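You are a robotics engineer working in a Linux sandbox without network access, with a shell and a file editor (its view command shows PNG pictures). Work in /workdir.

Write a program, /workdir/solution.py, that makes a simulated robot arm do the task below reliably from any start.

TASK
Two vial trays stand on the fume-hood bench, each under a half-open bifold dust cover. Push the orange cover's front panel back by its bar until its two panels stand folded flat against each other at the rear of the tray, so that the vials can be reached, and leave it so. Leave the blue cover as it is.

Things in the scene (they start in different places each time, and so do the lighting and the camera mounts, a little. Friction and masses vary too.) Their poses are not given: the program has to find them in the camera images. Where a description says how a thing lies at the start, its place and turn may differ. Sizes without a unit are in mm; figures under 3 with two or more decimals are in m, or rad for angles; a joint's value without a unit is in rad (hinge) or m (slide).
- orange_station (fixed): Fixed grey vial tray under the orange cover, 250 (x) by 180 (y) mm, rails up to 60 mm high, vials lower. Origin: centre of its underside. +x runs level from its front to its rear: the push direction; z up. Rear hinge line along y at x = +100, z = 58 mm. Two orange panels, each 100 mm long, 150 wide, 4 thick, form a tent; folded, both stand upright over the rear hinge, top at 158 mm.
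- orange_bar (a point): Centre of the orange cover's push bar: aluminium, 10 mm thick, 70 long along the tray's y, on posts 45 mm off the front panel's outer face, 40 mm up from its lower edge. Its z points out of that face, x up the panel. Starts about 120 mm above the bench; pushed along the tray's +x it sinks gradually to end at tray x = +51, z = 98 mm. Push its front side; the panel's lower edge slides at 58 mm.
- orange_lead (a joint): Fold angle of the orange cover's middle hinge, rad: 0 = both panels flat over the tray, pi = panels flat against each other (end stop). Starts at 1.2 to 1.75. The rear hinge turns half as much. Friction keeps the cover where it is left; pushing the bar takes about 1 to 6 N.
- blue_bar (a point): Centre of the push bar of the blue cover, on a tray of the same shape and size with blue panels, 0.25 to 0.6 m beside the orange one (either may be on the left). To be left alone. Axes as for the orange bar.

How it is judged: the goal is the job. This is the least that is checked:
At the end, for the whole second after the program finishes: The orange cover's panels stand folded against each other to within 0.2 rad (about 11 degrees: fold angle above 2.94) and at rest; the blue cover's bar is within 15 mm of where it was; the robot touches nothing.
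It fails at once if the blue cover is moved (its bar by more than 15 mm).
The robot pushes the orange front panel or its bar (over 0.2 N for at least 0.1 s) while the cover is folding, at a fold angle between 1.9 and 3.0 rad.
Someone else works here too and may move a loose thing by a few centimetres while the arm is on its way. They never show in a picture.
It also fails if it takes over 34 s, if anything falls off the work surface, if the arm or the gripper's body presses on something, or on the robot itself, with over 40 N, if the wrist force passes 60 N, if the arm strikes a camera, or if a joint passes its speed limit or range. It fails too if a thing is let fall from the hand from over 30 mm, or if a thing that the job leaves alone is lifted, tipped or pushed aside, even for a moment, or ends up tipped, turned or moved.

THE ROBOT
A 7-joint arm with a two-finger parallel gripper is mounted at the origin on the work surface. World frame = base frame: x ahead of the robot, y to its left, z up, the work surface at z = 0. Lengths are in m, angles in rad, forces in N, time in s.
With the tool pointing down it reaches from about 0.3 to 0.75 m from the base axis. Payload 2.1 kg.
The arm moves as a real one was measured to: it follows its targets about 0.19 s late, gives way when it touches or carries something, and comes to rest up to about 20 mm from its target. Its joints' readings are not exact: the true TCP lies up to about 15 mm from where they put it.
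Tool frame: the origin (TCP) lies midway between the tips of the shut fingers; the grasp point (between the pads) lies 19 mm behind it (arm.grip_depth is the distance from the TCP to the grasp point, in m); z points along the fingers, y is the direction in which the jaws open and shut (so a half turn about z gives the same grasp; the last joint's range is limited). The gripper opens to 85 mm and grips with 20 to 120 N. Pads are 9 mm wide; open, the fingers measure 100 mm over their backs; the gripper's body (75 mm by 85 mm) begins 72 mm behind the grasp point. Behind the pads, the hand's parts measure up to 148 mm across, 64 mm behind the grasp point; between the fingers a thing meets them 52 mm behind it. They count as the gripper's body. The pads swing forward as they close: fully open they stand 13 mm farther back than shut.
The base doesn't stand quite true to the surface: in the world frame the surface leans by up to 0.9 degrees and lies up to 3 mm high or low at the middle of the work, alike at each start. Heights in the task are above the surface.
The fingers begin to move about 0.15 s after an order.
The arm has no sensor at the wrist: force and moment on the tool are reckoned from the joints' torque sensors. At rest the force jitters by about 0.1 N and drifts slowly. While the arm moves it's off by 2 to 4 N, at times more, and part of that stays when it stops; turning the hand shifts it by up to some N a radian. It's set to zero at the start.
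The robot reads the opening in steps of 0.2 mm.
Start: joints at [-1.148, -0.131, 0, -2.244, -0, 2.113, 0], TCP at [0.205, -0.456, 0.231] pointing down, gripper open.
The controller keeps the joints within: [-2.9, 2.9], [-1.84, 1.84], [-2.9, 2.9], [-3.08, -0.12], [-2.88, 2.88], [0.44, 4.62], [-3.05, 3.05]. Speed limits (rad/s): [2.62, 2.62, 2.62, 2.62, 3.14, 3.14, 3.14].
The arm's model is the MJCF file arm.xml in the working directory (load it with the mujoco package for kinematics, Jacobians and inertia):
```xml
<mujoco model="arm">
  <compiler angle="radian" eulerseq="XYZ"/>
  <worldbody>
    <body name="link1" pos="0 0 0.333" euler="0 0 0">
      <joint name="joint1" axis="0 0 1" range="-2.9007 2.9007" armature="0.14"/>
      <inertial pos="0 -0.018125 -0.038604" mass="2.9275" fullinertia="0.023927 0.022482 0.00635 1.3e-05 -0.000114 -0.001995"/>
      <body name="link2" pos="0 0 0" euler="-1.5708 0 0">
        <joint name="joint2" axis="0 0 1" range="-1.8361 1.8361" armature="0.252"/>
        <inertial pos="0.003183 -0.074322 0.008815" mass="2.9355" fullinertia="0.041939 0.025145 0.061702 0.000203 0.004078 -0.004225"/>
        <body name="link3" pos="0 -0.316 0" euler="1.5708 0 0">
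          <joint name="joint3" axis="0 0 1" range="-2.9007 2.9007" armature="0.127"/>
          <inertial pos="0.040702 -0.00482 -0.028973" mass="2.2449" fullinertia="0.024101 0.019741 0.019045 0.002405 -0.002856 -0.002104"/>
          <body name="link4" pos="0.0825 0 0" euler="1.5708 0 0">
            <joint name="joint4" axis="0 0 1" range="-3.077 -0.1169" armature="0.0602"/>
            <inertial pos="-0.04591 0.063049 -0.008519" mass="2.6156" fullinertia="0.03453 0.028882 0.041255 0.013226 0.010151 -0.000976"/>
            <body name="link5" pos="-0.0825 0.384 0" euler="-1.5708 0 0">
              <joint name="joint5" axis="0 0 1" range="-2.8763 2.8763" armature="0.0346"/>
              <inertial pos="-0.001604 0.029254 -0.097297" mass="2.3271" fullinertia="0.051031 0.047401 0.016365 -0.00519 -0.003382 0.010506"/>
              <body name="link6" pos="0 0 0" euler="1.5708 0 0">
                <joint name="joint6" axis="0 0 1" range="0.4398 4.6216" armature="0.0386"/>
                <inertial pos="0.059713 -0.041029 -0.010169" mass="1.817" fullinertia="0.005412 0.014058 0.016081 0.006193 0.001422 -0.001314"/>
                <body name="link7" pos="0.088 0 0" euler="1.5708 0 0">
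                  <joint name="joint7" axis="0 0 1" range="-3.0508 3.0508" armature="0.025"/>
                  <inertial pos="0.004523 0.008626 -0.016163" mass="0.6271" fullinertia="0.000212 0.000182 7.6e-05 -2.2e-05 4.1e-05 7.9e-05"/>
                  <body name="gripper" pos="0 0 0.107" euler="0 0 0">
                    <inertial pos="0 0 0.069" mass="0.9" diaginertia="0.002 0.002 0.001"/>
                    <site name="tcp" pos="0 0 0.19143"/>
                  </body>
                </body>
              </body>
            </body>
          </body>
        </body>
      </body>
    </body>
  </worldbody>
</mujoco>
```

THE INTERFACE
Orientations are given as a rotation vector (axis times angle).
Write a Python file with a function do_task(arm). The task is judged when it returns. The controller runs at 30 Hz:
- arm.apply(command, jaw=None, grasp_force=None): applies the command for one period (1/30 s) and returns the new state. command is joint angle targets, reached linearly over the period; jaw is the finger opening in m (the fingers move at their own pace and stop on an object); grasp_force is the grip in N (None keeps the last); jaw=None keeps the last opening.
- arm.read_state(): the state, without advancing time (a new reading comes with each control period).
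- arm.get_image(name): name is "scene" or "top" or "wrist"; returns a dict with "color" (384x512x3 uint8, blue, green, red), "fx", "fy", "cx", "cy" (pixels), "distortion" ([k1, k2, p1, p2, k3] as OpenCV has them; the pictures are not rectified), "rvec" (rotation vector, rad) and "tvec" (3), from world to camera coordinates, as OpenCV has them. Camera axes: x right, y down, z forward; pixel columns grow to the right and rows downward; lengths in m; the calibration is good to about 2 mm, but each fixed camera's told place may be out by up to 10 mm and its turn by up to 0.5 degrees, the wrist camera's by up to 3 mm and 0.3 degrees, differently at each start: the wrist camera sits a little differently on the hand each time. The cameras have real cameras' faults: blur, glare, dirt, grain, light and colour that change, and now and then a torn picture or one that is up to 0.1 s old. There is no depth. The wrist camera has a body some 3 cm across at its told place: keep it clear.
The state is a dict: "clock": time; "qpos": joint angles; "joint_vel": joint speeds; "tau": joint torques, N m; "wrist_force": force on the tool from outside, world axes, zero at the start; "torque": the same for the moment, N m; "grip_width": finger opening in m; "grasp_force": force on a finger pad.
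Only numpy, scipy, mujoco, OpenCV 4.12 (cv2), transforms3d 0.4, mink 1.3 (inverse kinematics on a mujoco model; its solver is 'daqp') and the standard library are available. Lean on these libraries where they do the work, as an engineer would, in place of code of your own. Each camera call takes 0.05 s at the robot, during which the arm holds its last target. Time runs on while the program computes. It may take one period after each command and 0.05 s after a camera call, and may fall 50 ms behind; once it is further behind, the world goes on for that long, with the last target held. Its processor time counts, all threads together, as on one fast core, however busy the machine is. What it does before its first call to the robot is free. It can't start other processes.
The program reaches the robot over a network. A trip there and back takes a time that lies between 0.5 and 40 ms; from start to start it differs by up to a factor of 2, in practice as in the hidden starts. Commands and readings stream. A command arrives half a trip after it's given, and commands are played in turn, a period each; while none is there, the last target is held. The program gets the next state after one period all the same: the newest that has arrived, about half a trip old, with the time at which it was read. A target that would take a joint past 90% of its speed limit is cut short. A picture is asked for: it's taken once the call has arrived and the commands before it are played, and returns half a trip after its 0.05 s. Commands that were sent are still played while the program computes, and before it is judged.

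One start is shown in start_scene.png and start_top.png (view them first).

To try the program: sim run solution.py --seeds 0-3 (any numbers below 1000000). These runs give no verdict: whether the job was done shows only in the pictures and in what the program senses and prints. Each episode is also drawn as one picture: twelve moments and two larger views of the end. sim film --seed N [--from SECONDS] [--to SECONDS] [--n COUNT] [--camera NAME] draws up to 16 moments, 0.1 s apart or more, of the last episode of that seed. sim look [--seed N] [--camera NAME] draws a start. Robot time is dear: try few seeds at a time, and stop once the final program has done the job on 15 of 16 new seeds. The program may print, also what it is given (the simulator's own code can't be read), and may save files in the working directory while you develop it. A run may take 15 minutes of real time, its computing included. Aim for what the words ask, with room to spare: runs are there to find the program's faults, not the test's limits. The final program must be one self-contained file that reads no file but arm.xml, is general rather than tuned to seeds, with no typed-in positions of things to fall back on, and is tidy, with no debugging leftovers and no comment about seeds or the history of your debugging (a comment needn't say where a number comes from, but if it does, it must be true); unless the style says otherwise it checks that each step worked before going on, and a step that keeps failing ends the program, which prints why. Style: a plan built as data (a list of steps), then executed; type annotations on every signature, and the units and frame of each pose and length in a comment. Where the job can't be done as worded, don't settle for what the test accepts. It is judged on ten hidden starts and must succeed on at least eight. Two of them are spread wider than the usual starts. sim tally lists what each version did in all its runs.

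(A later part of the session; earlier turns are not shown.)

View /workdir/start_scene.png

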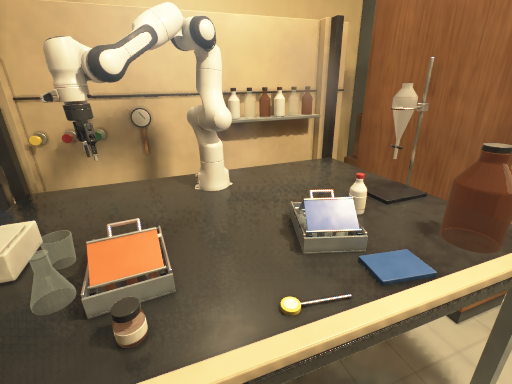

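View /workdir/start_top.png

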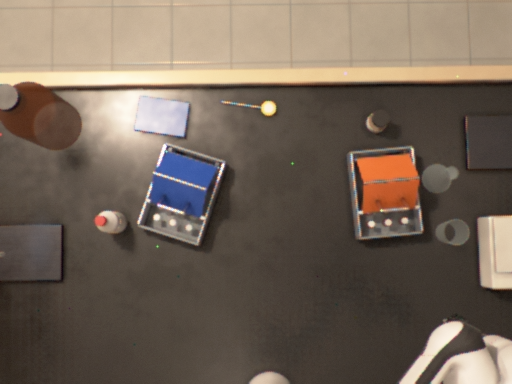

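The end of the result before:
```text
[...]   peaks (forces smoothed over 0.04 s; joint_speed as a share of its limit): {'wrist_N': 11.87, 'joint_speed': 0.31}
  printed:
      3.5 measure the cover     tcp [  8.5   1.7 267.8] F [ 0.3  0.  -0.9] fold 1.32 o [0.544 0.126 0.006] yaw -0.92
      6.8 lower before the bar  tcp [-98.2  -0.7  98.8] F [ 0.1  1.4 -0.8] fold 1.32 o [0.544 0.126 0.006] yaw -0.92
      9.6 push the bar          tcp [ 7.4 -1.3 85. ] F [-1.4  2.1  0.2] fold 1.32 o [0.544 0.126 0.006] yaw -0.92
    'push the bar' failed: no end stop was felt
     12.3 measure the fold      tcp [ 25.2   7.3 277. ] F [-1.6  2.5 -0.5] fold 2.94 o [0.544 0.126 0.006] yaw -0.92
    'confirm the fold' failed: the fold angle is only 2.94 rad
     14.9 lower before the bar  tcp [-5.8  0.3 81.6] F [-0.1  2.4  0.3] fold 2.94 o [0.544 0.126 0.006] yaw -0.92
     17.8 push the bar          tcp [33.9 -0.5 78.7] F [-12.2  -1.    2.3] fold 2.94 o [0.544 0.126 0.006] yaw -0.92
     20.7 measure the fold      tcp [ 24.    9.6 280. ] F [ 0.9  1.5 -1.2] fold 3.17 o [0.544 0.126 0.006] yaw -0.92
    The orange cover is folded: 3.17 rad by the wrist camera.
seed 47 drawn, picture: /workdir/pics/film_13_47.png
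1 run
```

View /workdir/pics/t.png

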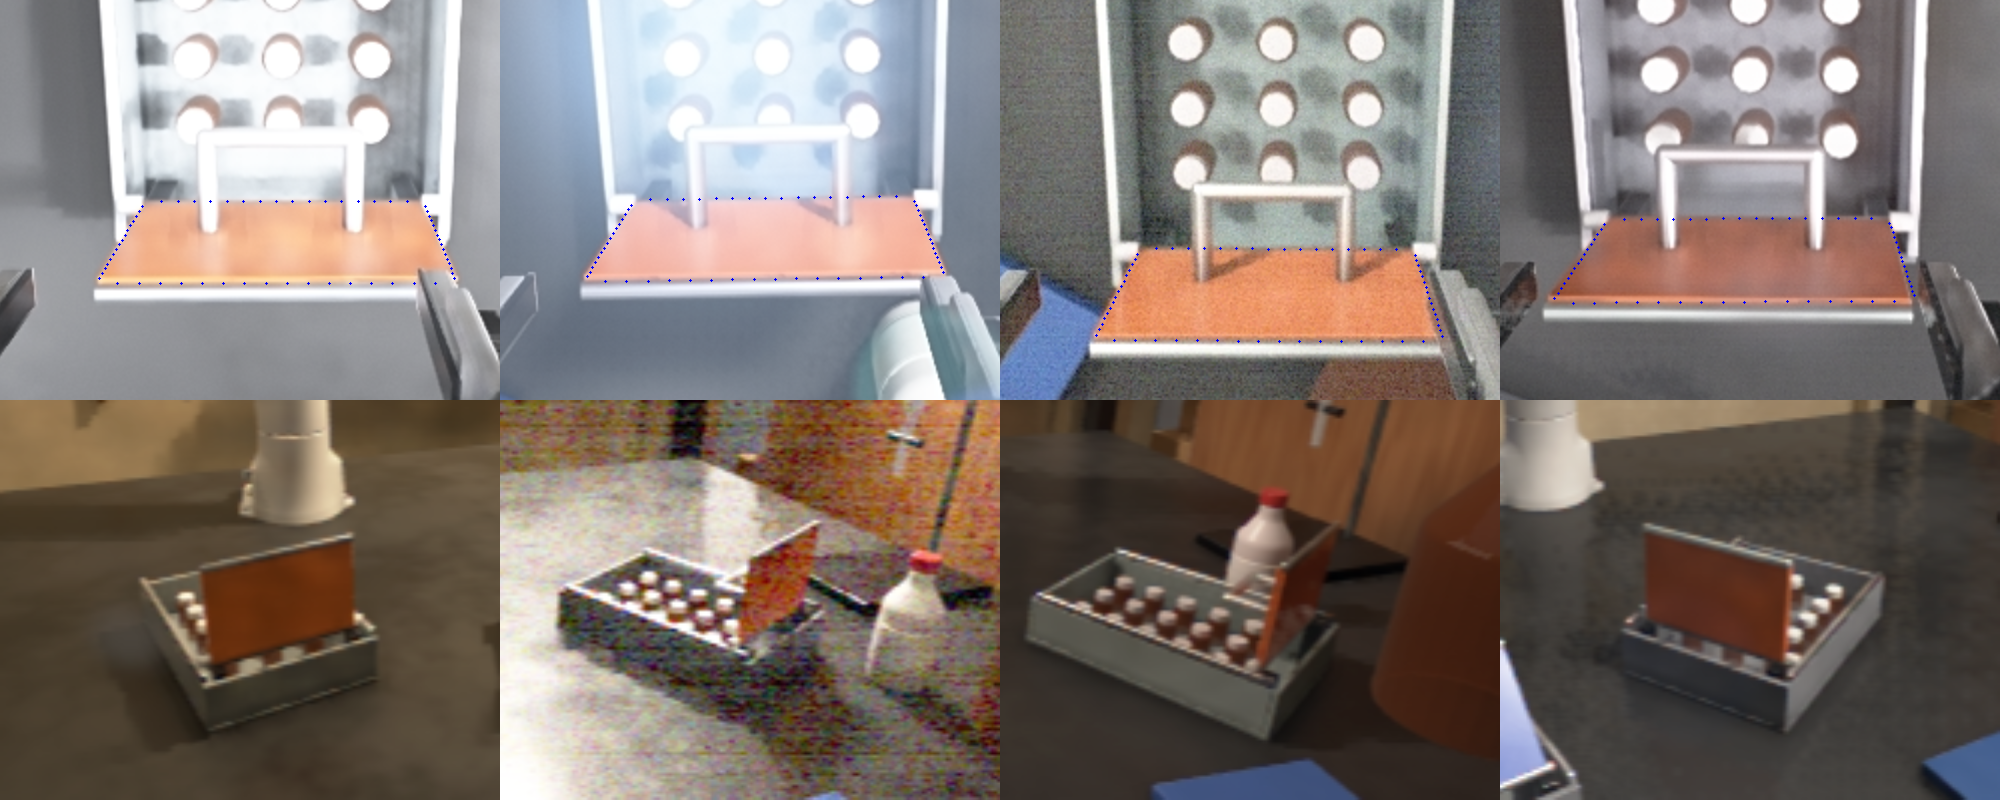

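```bash
cd /workdir; sed -n 28,70p solution.py; sed -n '/^def find_tray/,/^def outline/p' solution.py; awk 'length>120' solution.py; sim run solution.py --seeds 1001-1008
```

```text

# The tray and its cover.
RAIL_HALF = (0.120, 0.087)     # m, tray x, y: centre to the middle of the rails
HINGE_X = 0.100                # m, tray: rear hinge line
HINGE_Z = 0.058                # m, tray: rear hinge and the front panel's lower edge
PANEL_LENGTH = 0.100           # m, along a panel's slope
PANEL_WIDTH = 0.150            # m, along tray y
PANEL_THICKNESS = 0.004        # m, along a panel's normal
BAR_UP = 0.040                 # m, up the front panel from its lower edge
BAR_OFF = 0.045                # m, out from the front panel's outer face
START_FOLDS = (1.0, 2.0)       # rad, fold angles searched before the push
FOLDED = 3.04                  # rad, least measured fold that counts as done

# Vision.
CELL = 0.003                   # m, world x and y: pixel size of a plan view
REACH = (0.25, 0.90)           # m, world: distances from the base axis searched
TENT_HEIGHT = 0.09             # m, world z: about the middle of the half-open cover
MIN_MATCH = 0.4                # least share of the cover's outline that a fit must match
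VIEWPOINTS = (                 # m, tray: TCP places for the wrist camera, tried in turn
    (0.025, 0.0, 0.28), (0.0, 0.03, 0.30), (0.04, -0.03, 0.31))

# Motion.
PERIOD = 1 / 30                # s
JOINT_SPEED = 1.8              # rad/s, the most asked of any joint
LAG_PERIODS = 7                # periods from a target to the reading that shows it
TRIM_GAIN = 2.0                # 1/s, integral gain on the TCP's position error
TRIM_LIMIT = 0.025             # m, along each world axis
JAW_OPEN = 0.085               # m, finger opening
VIEW_RADIUS = 0.71             # m, world: farthest viewpoint from the base axis
HOVER_Z = 0.17                 # m, tray: TCP height that clears the cover
STANDOFF = 0.042               # m, tray x: TCP to the bar's centre before the push
CONTACT = 0.020                # m, tray x: TCP to the bar's centre when they touch
STOP_WINDOW = 0.015            # m, tray x: how far from its expected place the stop may lie
MAX_LEAD = 0.060               # m, tray x: farthest the goal may pass the expected stop
BACK_OFF_LIFT = 0.008          # m, tray z: makes up for the tool's dip as the push unloads
PUSH_SPEED = 0.045             # m/s, along tray x
CREEP_SPEED = 0.015            # m/s, along tray x
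STOP_FORCE = 12.0              # N, against the push: marks the end stop
JAM_FORCE = 22.0               # N, any direction: ends a push
BUMP_FORCE = 14.0              # N, any direction: ends a free move
LAST_RETRY = 22.0              # s, a retry begun later could not end in time


def find_tray(picture: Picture) -> Cover:
    """The rough pose of the orange tray: rails around an orange patch at one end."""
    color = cv2.GaussianBlur(picture.color, (0, 0), 0.7)
    warmth = picture.redness(0.7) / (color[..., 2] + color[..., 0] + 30)
    lines = cv2.morphologyEx(np.log(color.mean(axis=2) + 20), cv2.MORPH_TOPHAT,
                             cv2.getStructuringElement(cv2.MORPH_ELLIPSE, (7, 7)))
    lines = np.minimum(lines / np.percentile(lines, 98), 1)

    cell = 2 * CELL
    grid = level_grid(np.array([0.0, 0.0, TENT_HEIGHT]), 0.0, round(REACH[1] / cell), cell)
    plan = sample(warmth, picture.project(grid))
    patch = (cv2.GaussianBlur(plan, (0, 0), 0.35 * PANEL_LENGTH / cell)
             - cv2.GaussianBlur(plan, (0, 0), 0.9 * PANEL_LENGTH / cell))
    radius = np.hypot(grid[..., 0], grid[..., 1])
    peaks = (patch == maximum_filter(patch, 15)) & (radius > REACH[0]) & (radius < REACH[1])

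    found = []
    for near in grid[peaks][np.argsort(-patch[peaks])[:4]]:
        rails, centre, yaw = match_rails(picture, lines, near)
        x, y, _ = np.moveaxis(level_grid(np.zeros(3), 0.0, 40), -1, 0)   # m, tray
        around = sample(warmth, picture.project(level_grid(centre, yaw, 40)))
        inside, beside = np.abs(y) < 0.055, np.abs(y) > RAIL_HALF[1] + 0.01
        if around[inside & (np.abs(x + 0.075) < 0.01)].mean() > around[inside & (np.abs(x - 0.075) < 0.01)].mean():
            around, yaw = around[::-1, ::-1], yaw - np.pi   # the cover is at the rear end
        # The orange cover is warmer than the tray's open front and the bench on either side.
        tent = np.median(around[inside & (np.abs(x - 0.03) < 0.055)])
        orange = tent - np.median([np.median(around[part])
                                   for part in (inside & (x < -0.075), beside & (y > 0), beside & (y < 0))])
        if rails > 0.4 and orange > 0.04:
            found.append((rails ** 2 * orange, Cover(centre * [1, 1, 0], yaw, float(np.mean(START_FOLDS)))))
    if not found:
        raise StepFailed("the top camera shows no tray with an orange cover")
    return max(found, key=lambda candidate: candidate[0])[1]


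def outline(picture: Picture, cover: Cover, faces: int) -> tuple[Array, Array]:
seed 1001: ran (15.94 s, 0.12 s of it while the program computed)
  peaks (forces smoothed over 0.04 s; joint_speed as a share of its limit): {'wrist_N': 11.89, 'joint_speed': 0.32}
  printed:
    The orange cover is folded: 3.15 rad by the wrist camera.
seed 1002: ran (15.07 s, 0.12 s of it while the program computed)
  peaks (forces smoothed over 0.04 s; joint_speed as a share of its limit): {'wrist_N': 11.01, 'joint_speed': 0.27}
  printed:
    The orange cover is folded: 3.17 rad by the wrist camera.
seed 1003: ran (15.87 s, 0.17 s of it while the program computed)
  peaks (forces smoothed over 0.04 s; joint_speed as a share of its limit): {'wrist_N': 12.39, 'joint_speed': 0.32}
  printed:
    The orange cover is folded: 3.16 rad by the wrist camera.
seed 1004: ran (15.81 s, 0.12 s of it while the program computed)
  peaks (forces smoothed over 0.04 s; joint_speed as a share of its limit): {'wrist_N': 13.24, 'joint_speed': 0.33}
  printed:
    The orange cover is folded: 3.14 rad by the wrist camera.
seed 1005: ran (16.28 s, 0.09 s of it while the program computed)
  peaks (forces smoothed over 0.04 s; joint_speed as a share of its limit): {'wrist_N': 12.07, 'joint_speed': 0.35}
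  printed:
    The orange cover is folded: 3.16 rad by the wrist camera.
seed 1006: ran (14.89 s, 0.06 s of it while the program computed)
  peaks (forces smoothed over 0.04 s; joint_speed as a share of its limit): {'wrist_N': 12.43, 'joint_speed': 0.33}
  printed:
    The orange cover is folded: 3.15 rad by the wrist camera.
seed 1007: ran (14.77 s, 0.05 s of it while the program computed)
  peaks (forces smoothed over 0.04 s; joint_speed as a share of its limit): {'wrist_N': 11.14, 'joint_speed': 0.28}
  printed:
    The orange cover is folded: 3.15 rad by the wrist camera.
seed 1008: ran (15.77 s, 0.21 s of it while the program computed)
  peaks (forces smoothed over 0.04 s; joint_speed as a share of its limit): {'wrist_N': 13.79, 'joint_speed': 0.26}
  printed:
    The orange cover is folded: 3.15 rad by the wrist camera.
seed 1001 drawn, picture: /workdir/pics/film_21_1001.png
seed 1002 drawn, picture: /workdir/pics/film_21_1002.png
seed 1003 drawn, picture: /workdir/pics/film_21_1003.png
seed 1004 drawn, picture: /workdir/pics/film_21_1004.png
seed 1005 drawn, picture: /workdir/pics/film_21_1005.png
seed 1006 drawn, picture: /workdir/pics/film_21_1006.png
seed 1007 drawn, picture: /workdir/pics/film_21_1007.png
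seed 1008 drawn, picture: /workdir/pics/film_21_1008.png
8 run
```

```bash
cd /workdir; sim run solution.py --seeds 1009-1016; python - <<'E'
import cv2,glob,numpy as np
for k,r in enumerate((range(1001,1009),range(1009,1017))):
    T=[]
    for s in r:
        im=cv2.imread(glob.glob(f'pics/film_*_{s}.png')[0])
        a=np.vstack([im[:225,:300],im[450:675,900:]]); t=np.hstack([a,cv2.resize(im[675:],(800,450),interpolation=cv2.INTER_AREA)]); cv2.putText(t,str(s),(310,60),0,.8,(0,255,0),2); T.append(t)
    cv2.imwrite(f'pics/sum{k}.png',np.vstack([np.hstack(T[i:i+2]) for i in range(0,8,2)]))
E
sim tally solution.py
```

View /workdir/pics/sum0.png

View /workdir/pics/sum1.png

```text
seed 1009: ran (15.17 s, 0.11 s of it while the program computed)
  peaks (forces smoothed over 0.04 s; joint_speed as a share of its limit): {'wrist_N': 11.72, 'joint_speed': 0.24}
  printed:
    The orange cover is folded: 3.16 rad by the wrist camera.
seed 1010: ran (15.07 s, 0.11 s of it while the program computed)
  peaks (forces smoothed over 0.04 s; joint_speed as a share of its limit): {'wrist_N': 11.0, 'joint_speed': 0.29}
  printed:
    The orange cover is folded: 3.16 rad by the wrist camera.
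seed 1011: ran (15.12 s, 0.13 s of it while the program computed)
  peaks (forces smoothed over 0.04 s; joint_speed as a share of its limit): {'wrist_N': 12.13, 'joint_speed': 0.28}
  printed:
    The orange cover is folded: 3.16 rad by the wrist camera.
seed 1012: ran (15.8 s, 0.14 s of it while the program computed)
  peaks (forces smoothed over 0.04 s; joint_speed as a share of its limit): {'wrist_N': 11.15, 'joint_speed': 0.29}
  printed:
    The orange cover is folded: 3.15 rad by the wrist camera.
seed 1013: ran (16.0 s, 0.11 s of it while the program computed)
  peaks (forces smoothed over 0.04 s; joint_speed as a share of its limit): {'wrist_N': 11.88, 'joint_speed': 0.29}
  printed:
    The orange cover is folded: 3.17 rad by the wrist camera.
seed 1014: ran (15.32 s, 0.12 s of it while the program computed)
  peaks (forces smoothed over 0.04 s; joint_speed as a share of its limit): {'wrist_N': 12.08, 'joint_speed': 0.27}
  printed:
    The orange cover is folded: 3.16 rad by the wrist camera.
seed 1015: ran (14.31 s, 0.12 s of it while the program computed)
  peaks (forces smoothed over 0.04 s; joint_speed as a share of its limit): {'wrist_N': 11.73, 'joint_speed': 0.27}
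  printed:
    The orange cover is folded: 3.15 rad by the wrist camera.
seed 1016: ran (16.03 s, 0.11 s of it while the program computed)
  peaks (forces smoothed over 0.04 s; joint_speed as a share of its limit): {'wrist_N': 12.87, 'joint_speed': 0.33}
  printed:
    The orange cover is folded: 3.16 rad by the wrist camera.
seed 1009 drawn, picture: /workdir/pics/film_29_1009.png
seed 1010 drawn, picture: /workdir/pics/film_29_1010.png
seed 1011 drawn, picture: /workdir/pics/film_29_1011.png
seed 1012 drawn, picture: /workdir/pics/film_29_1012.png
seed 1013 drawn, picture: /workdir/pics/film_29_1013.png
seed 1014 drawn, picture: /workdir/pics/film_29_1014.png
seed 1015 drawn, picture: /workdir/pics/film_29_1015.png
seed 1016 drawn, picture: /workdir/pics/film_29_1016.png
8 run
version 1, dev/cap.py: 2 runs, on seeds 0-1; peak wrist force 0 N, highest fall 0 mm, largest shift of a thing to be left alone 0 mm
version 2, dev/views.py: 4 runs, on seeds 1,6,9,11; peak wrist force 1 N, highest fall 0 mm, largest shift of a thing to be left alone 0 mm
version 3, dev/logged.py: 3 runs, on seeds 0,4,6; peak wrist force 14 N, highest fall 0 mm, largest shift of a thing to be left alone 0 mm
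version 4, dev/logged.py: 3 runs, on seeds 37,45,50; peak wrist force 13 N, highest fall 0 mm, largest shift of a thing to be left alone 0 mm
version 5, dev/inject.py: 1 runs, on seeds 47; peak wrist force 12 N, highest fall 0 mm, largest shift of a thing to be left alone 0 mm
version 6, solution.py as it stands: 16 runs, on seeds 1001-1016; peak wrist force 14 N, highest fall 0 mm, largest shift of a thing to be left alone 0 mm
```

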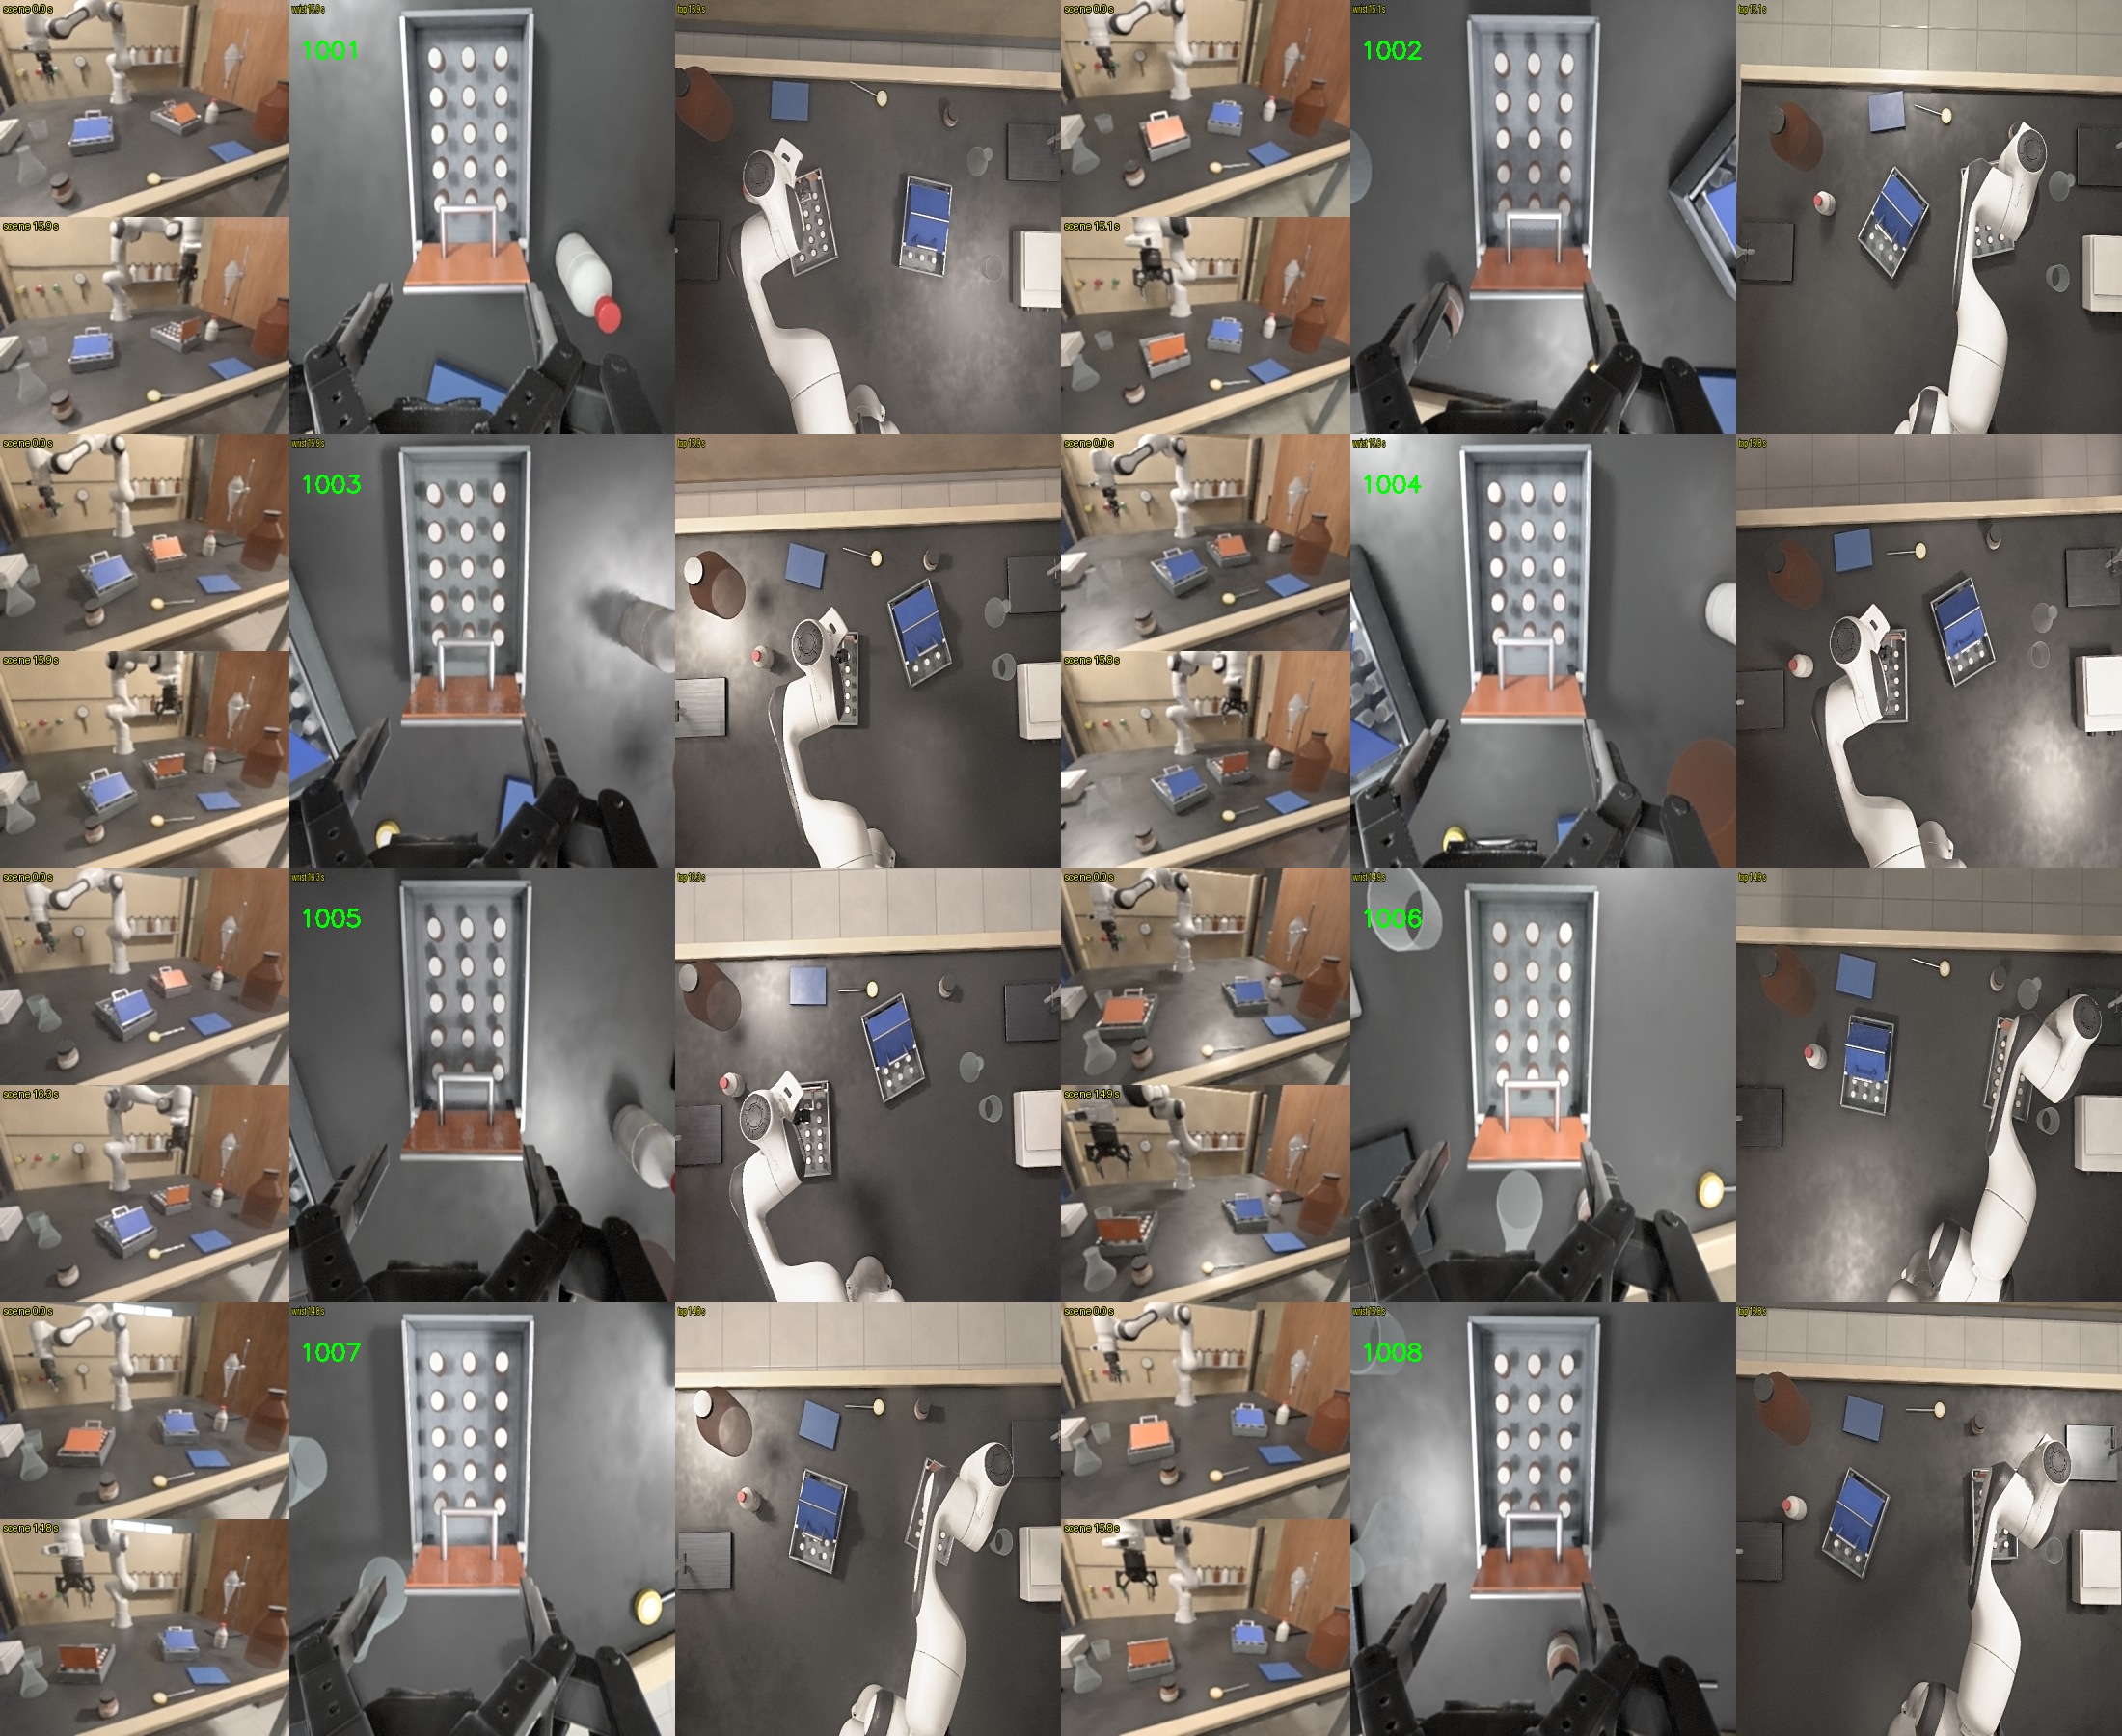

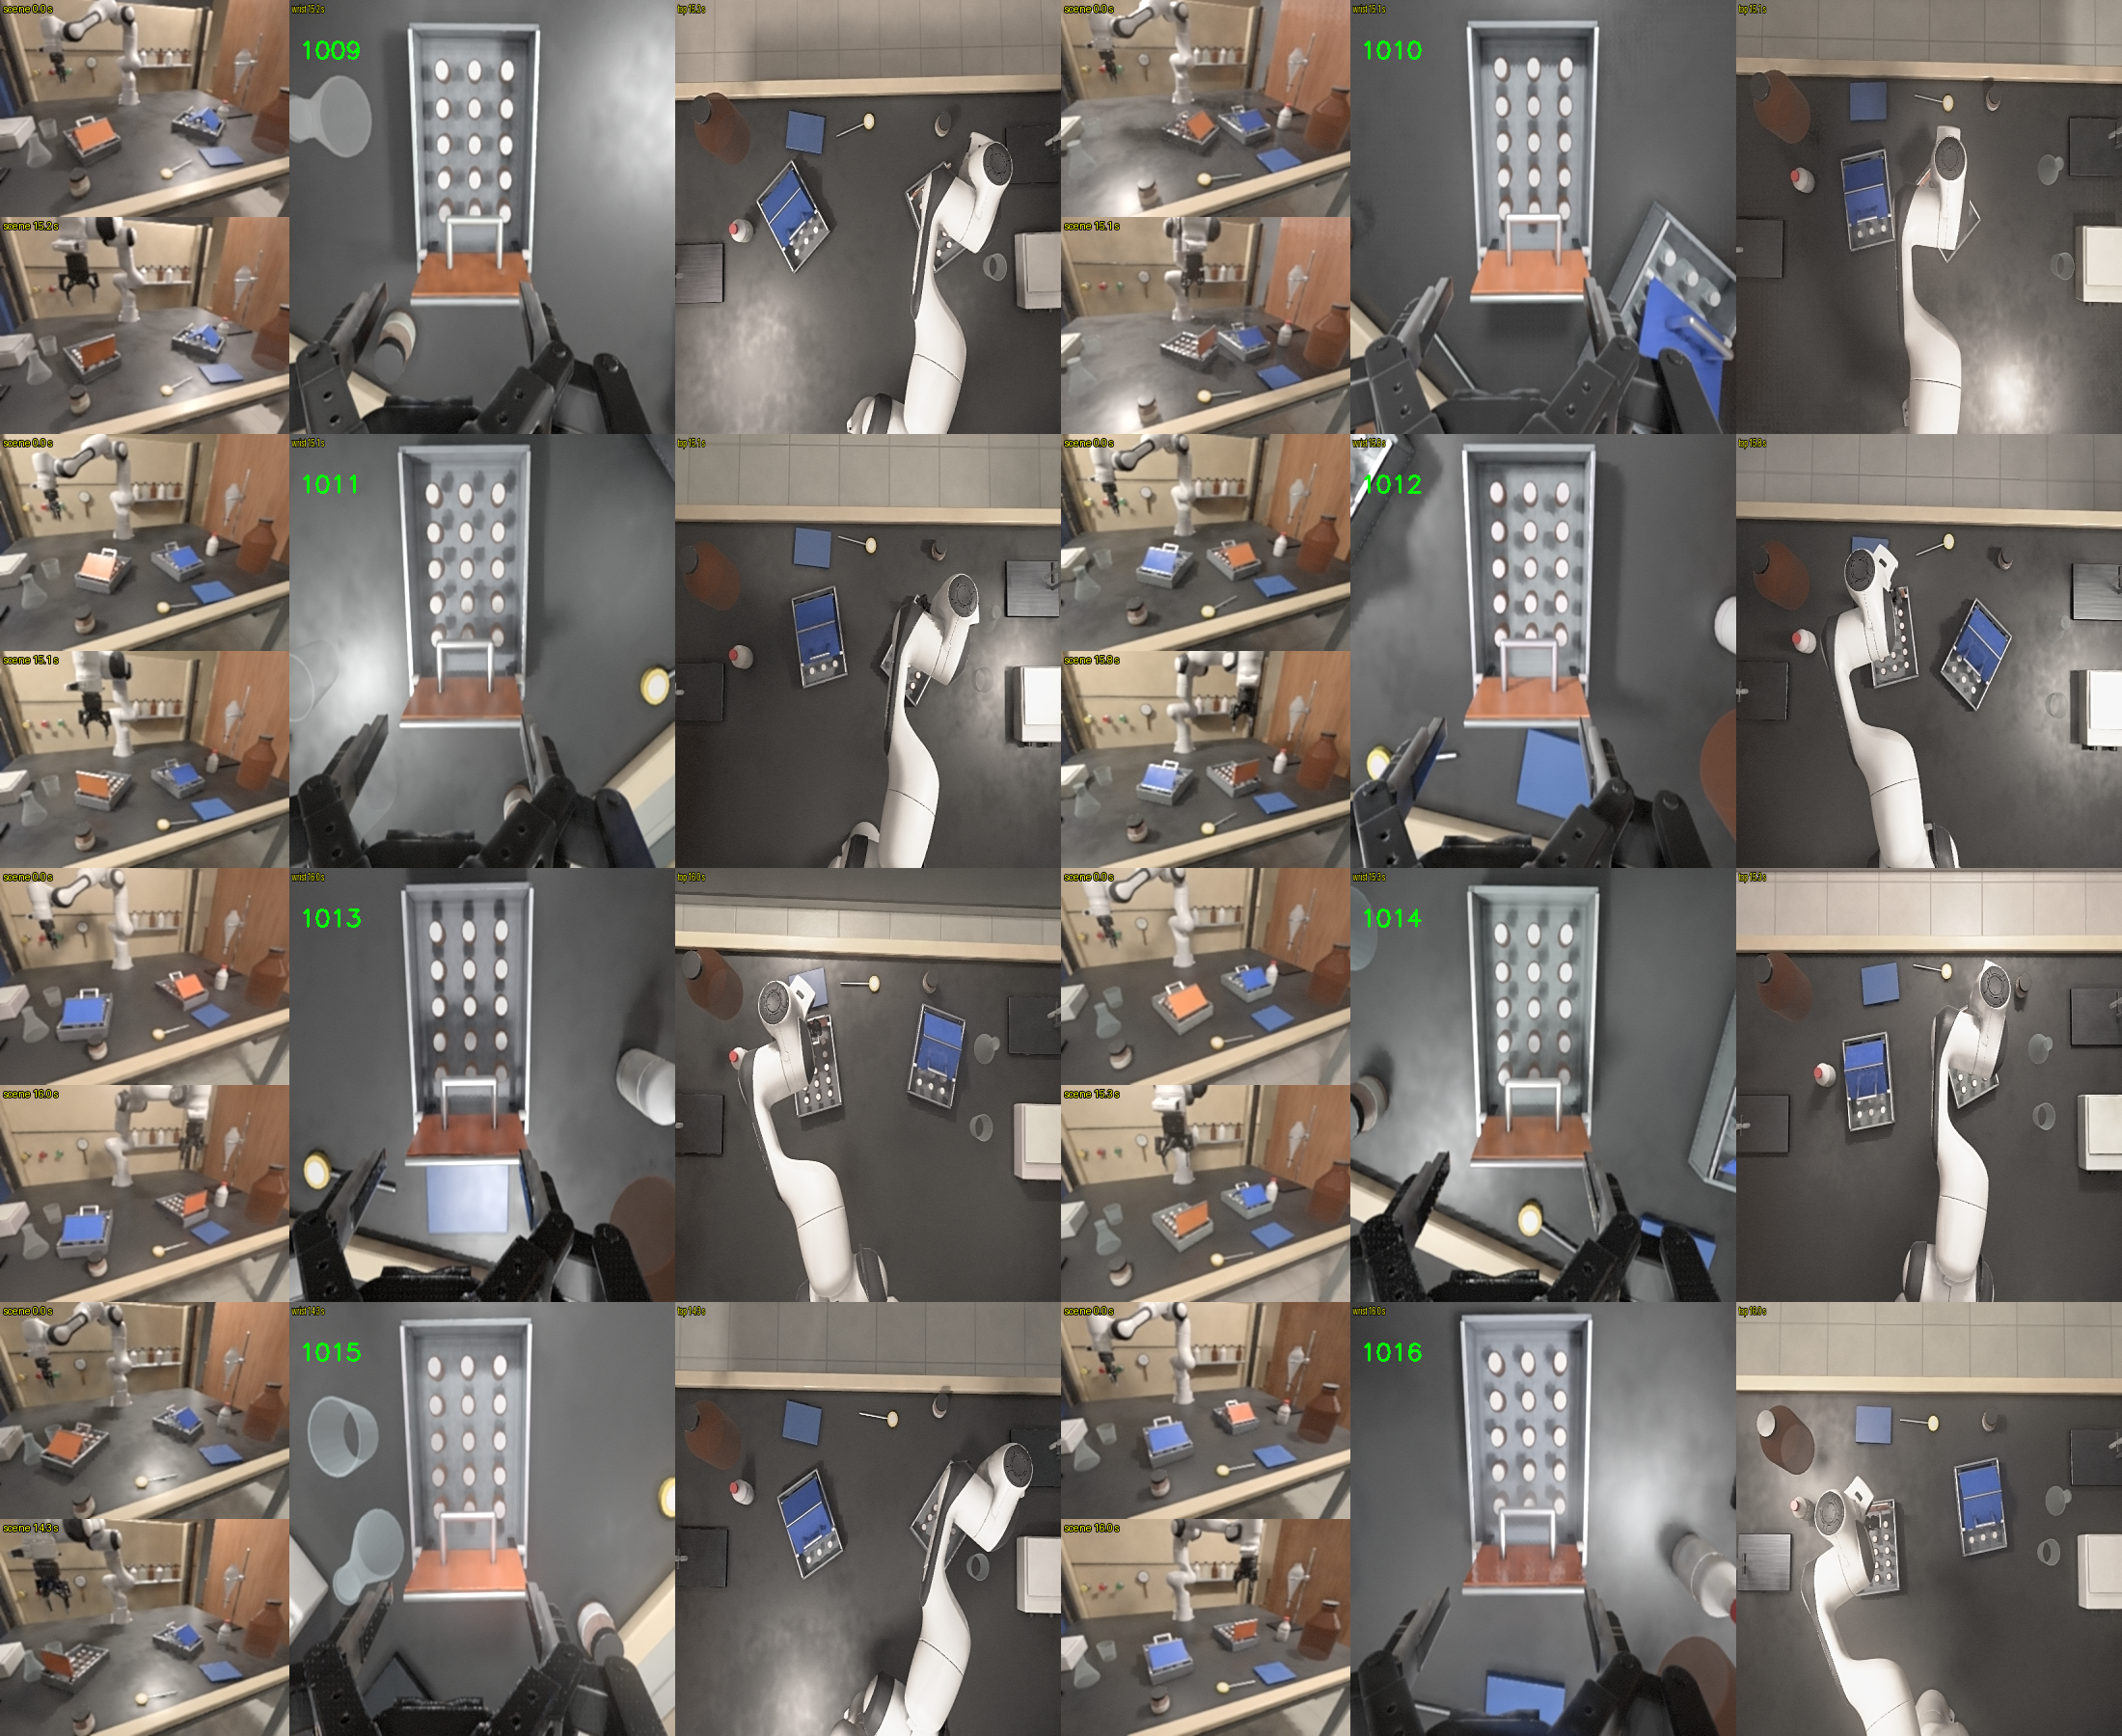

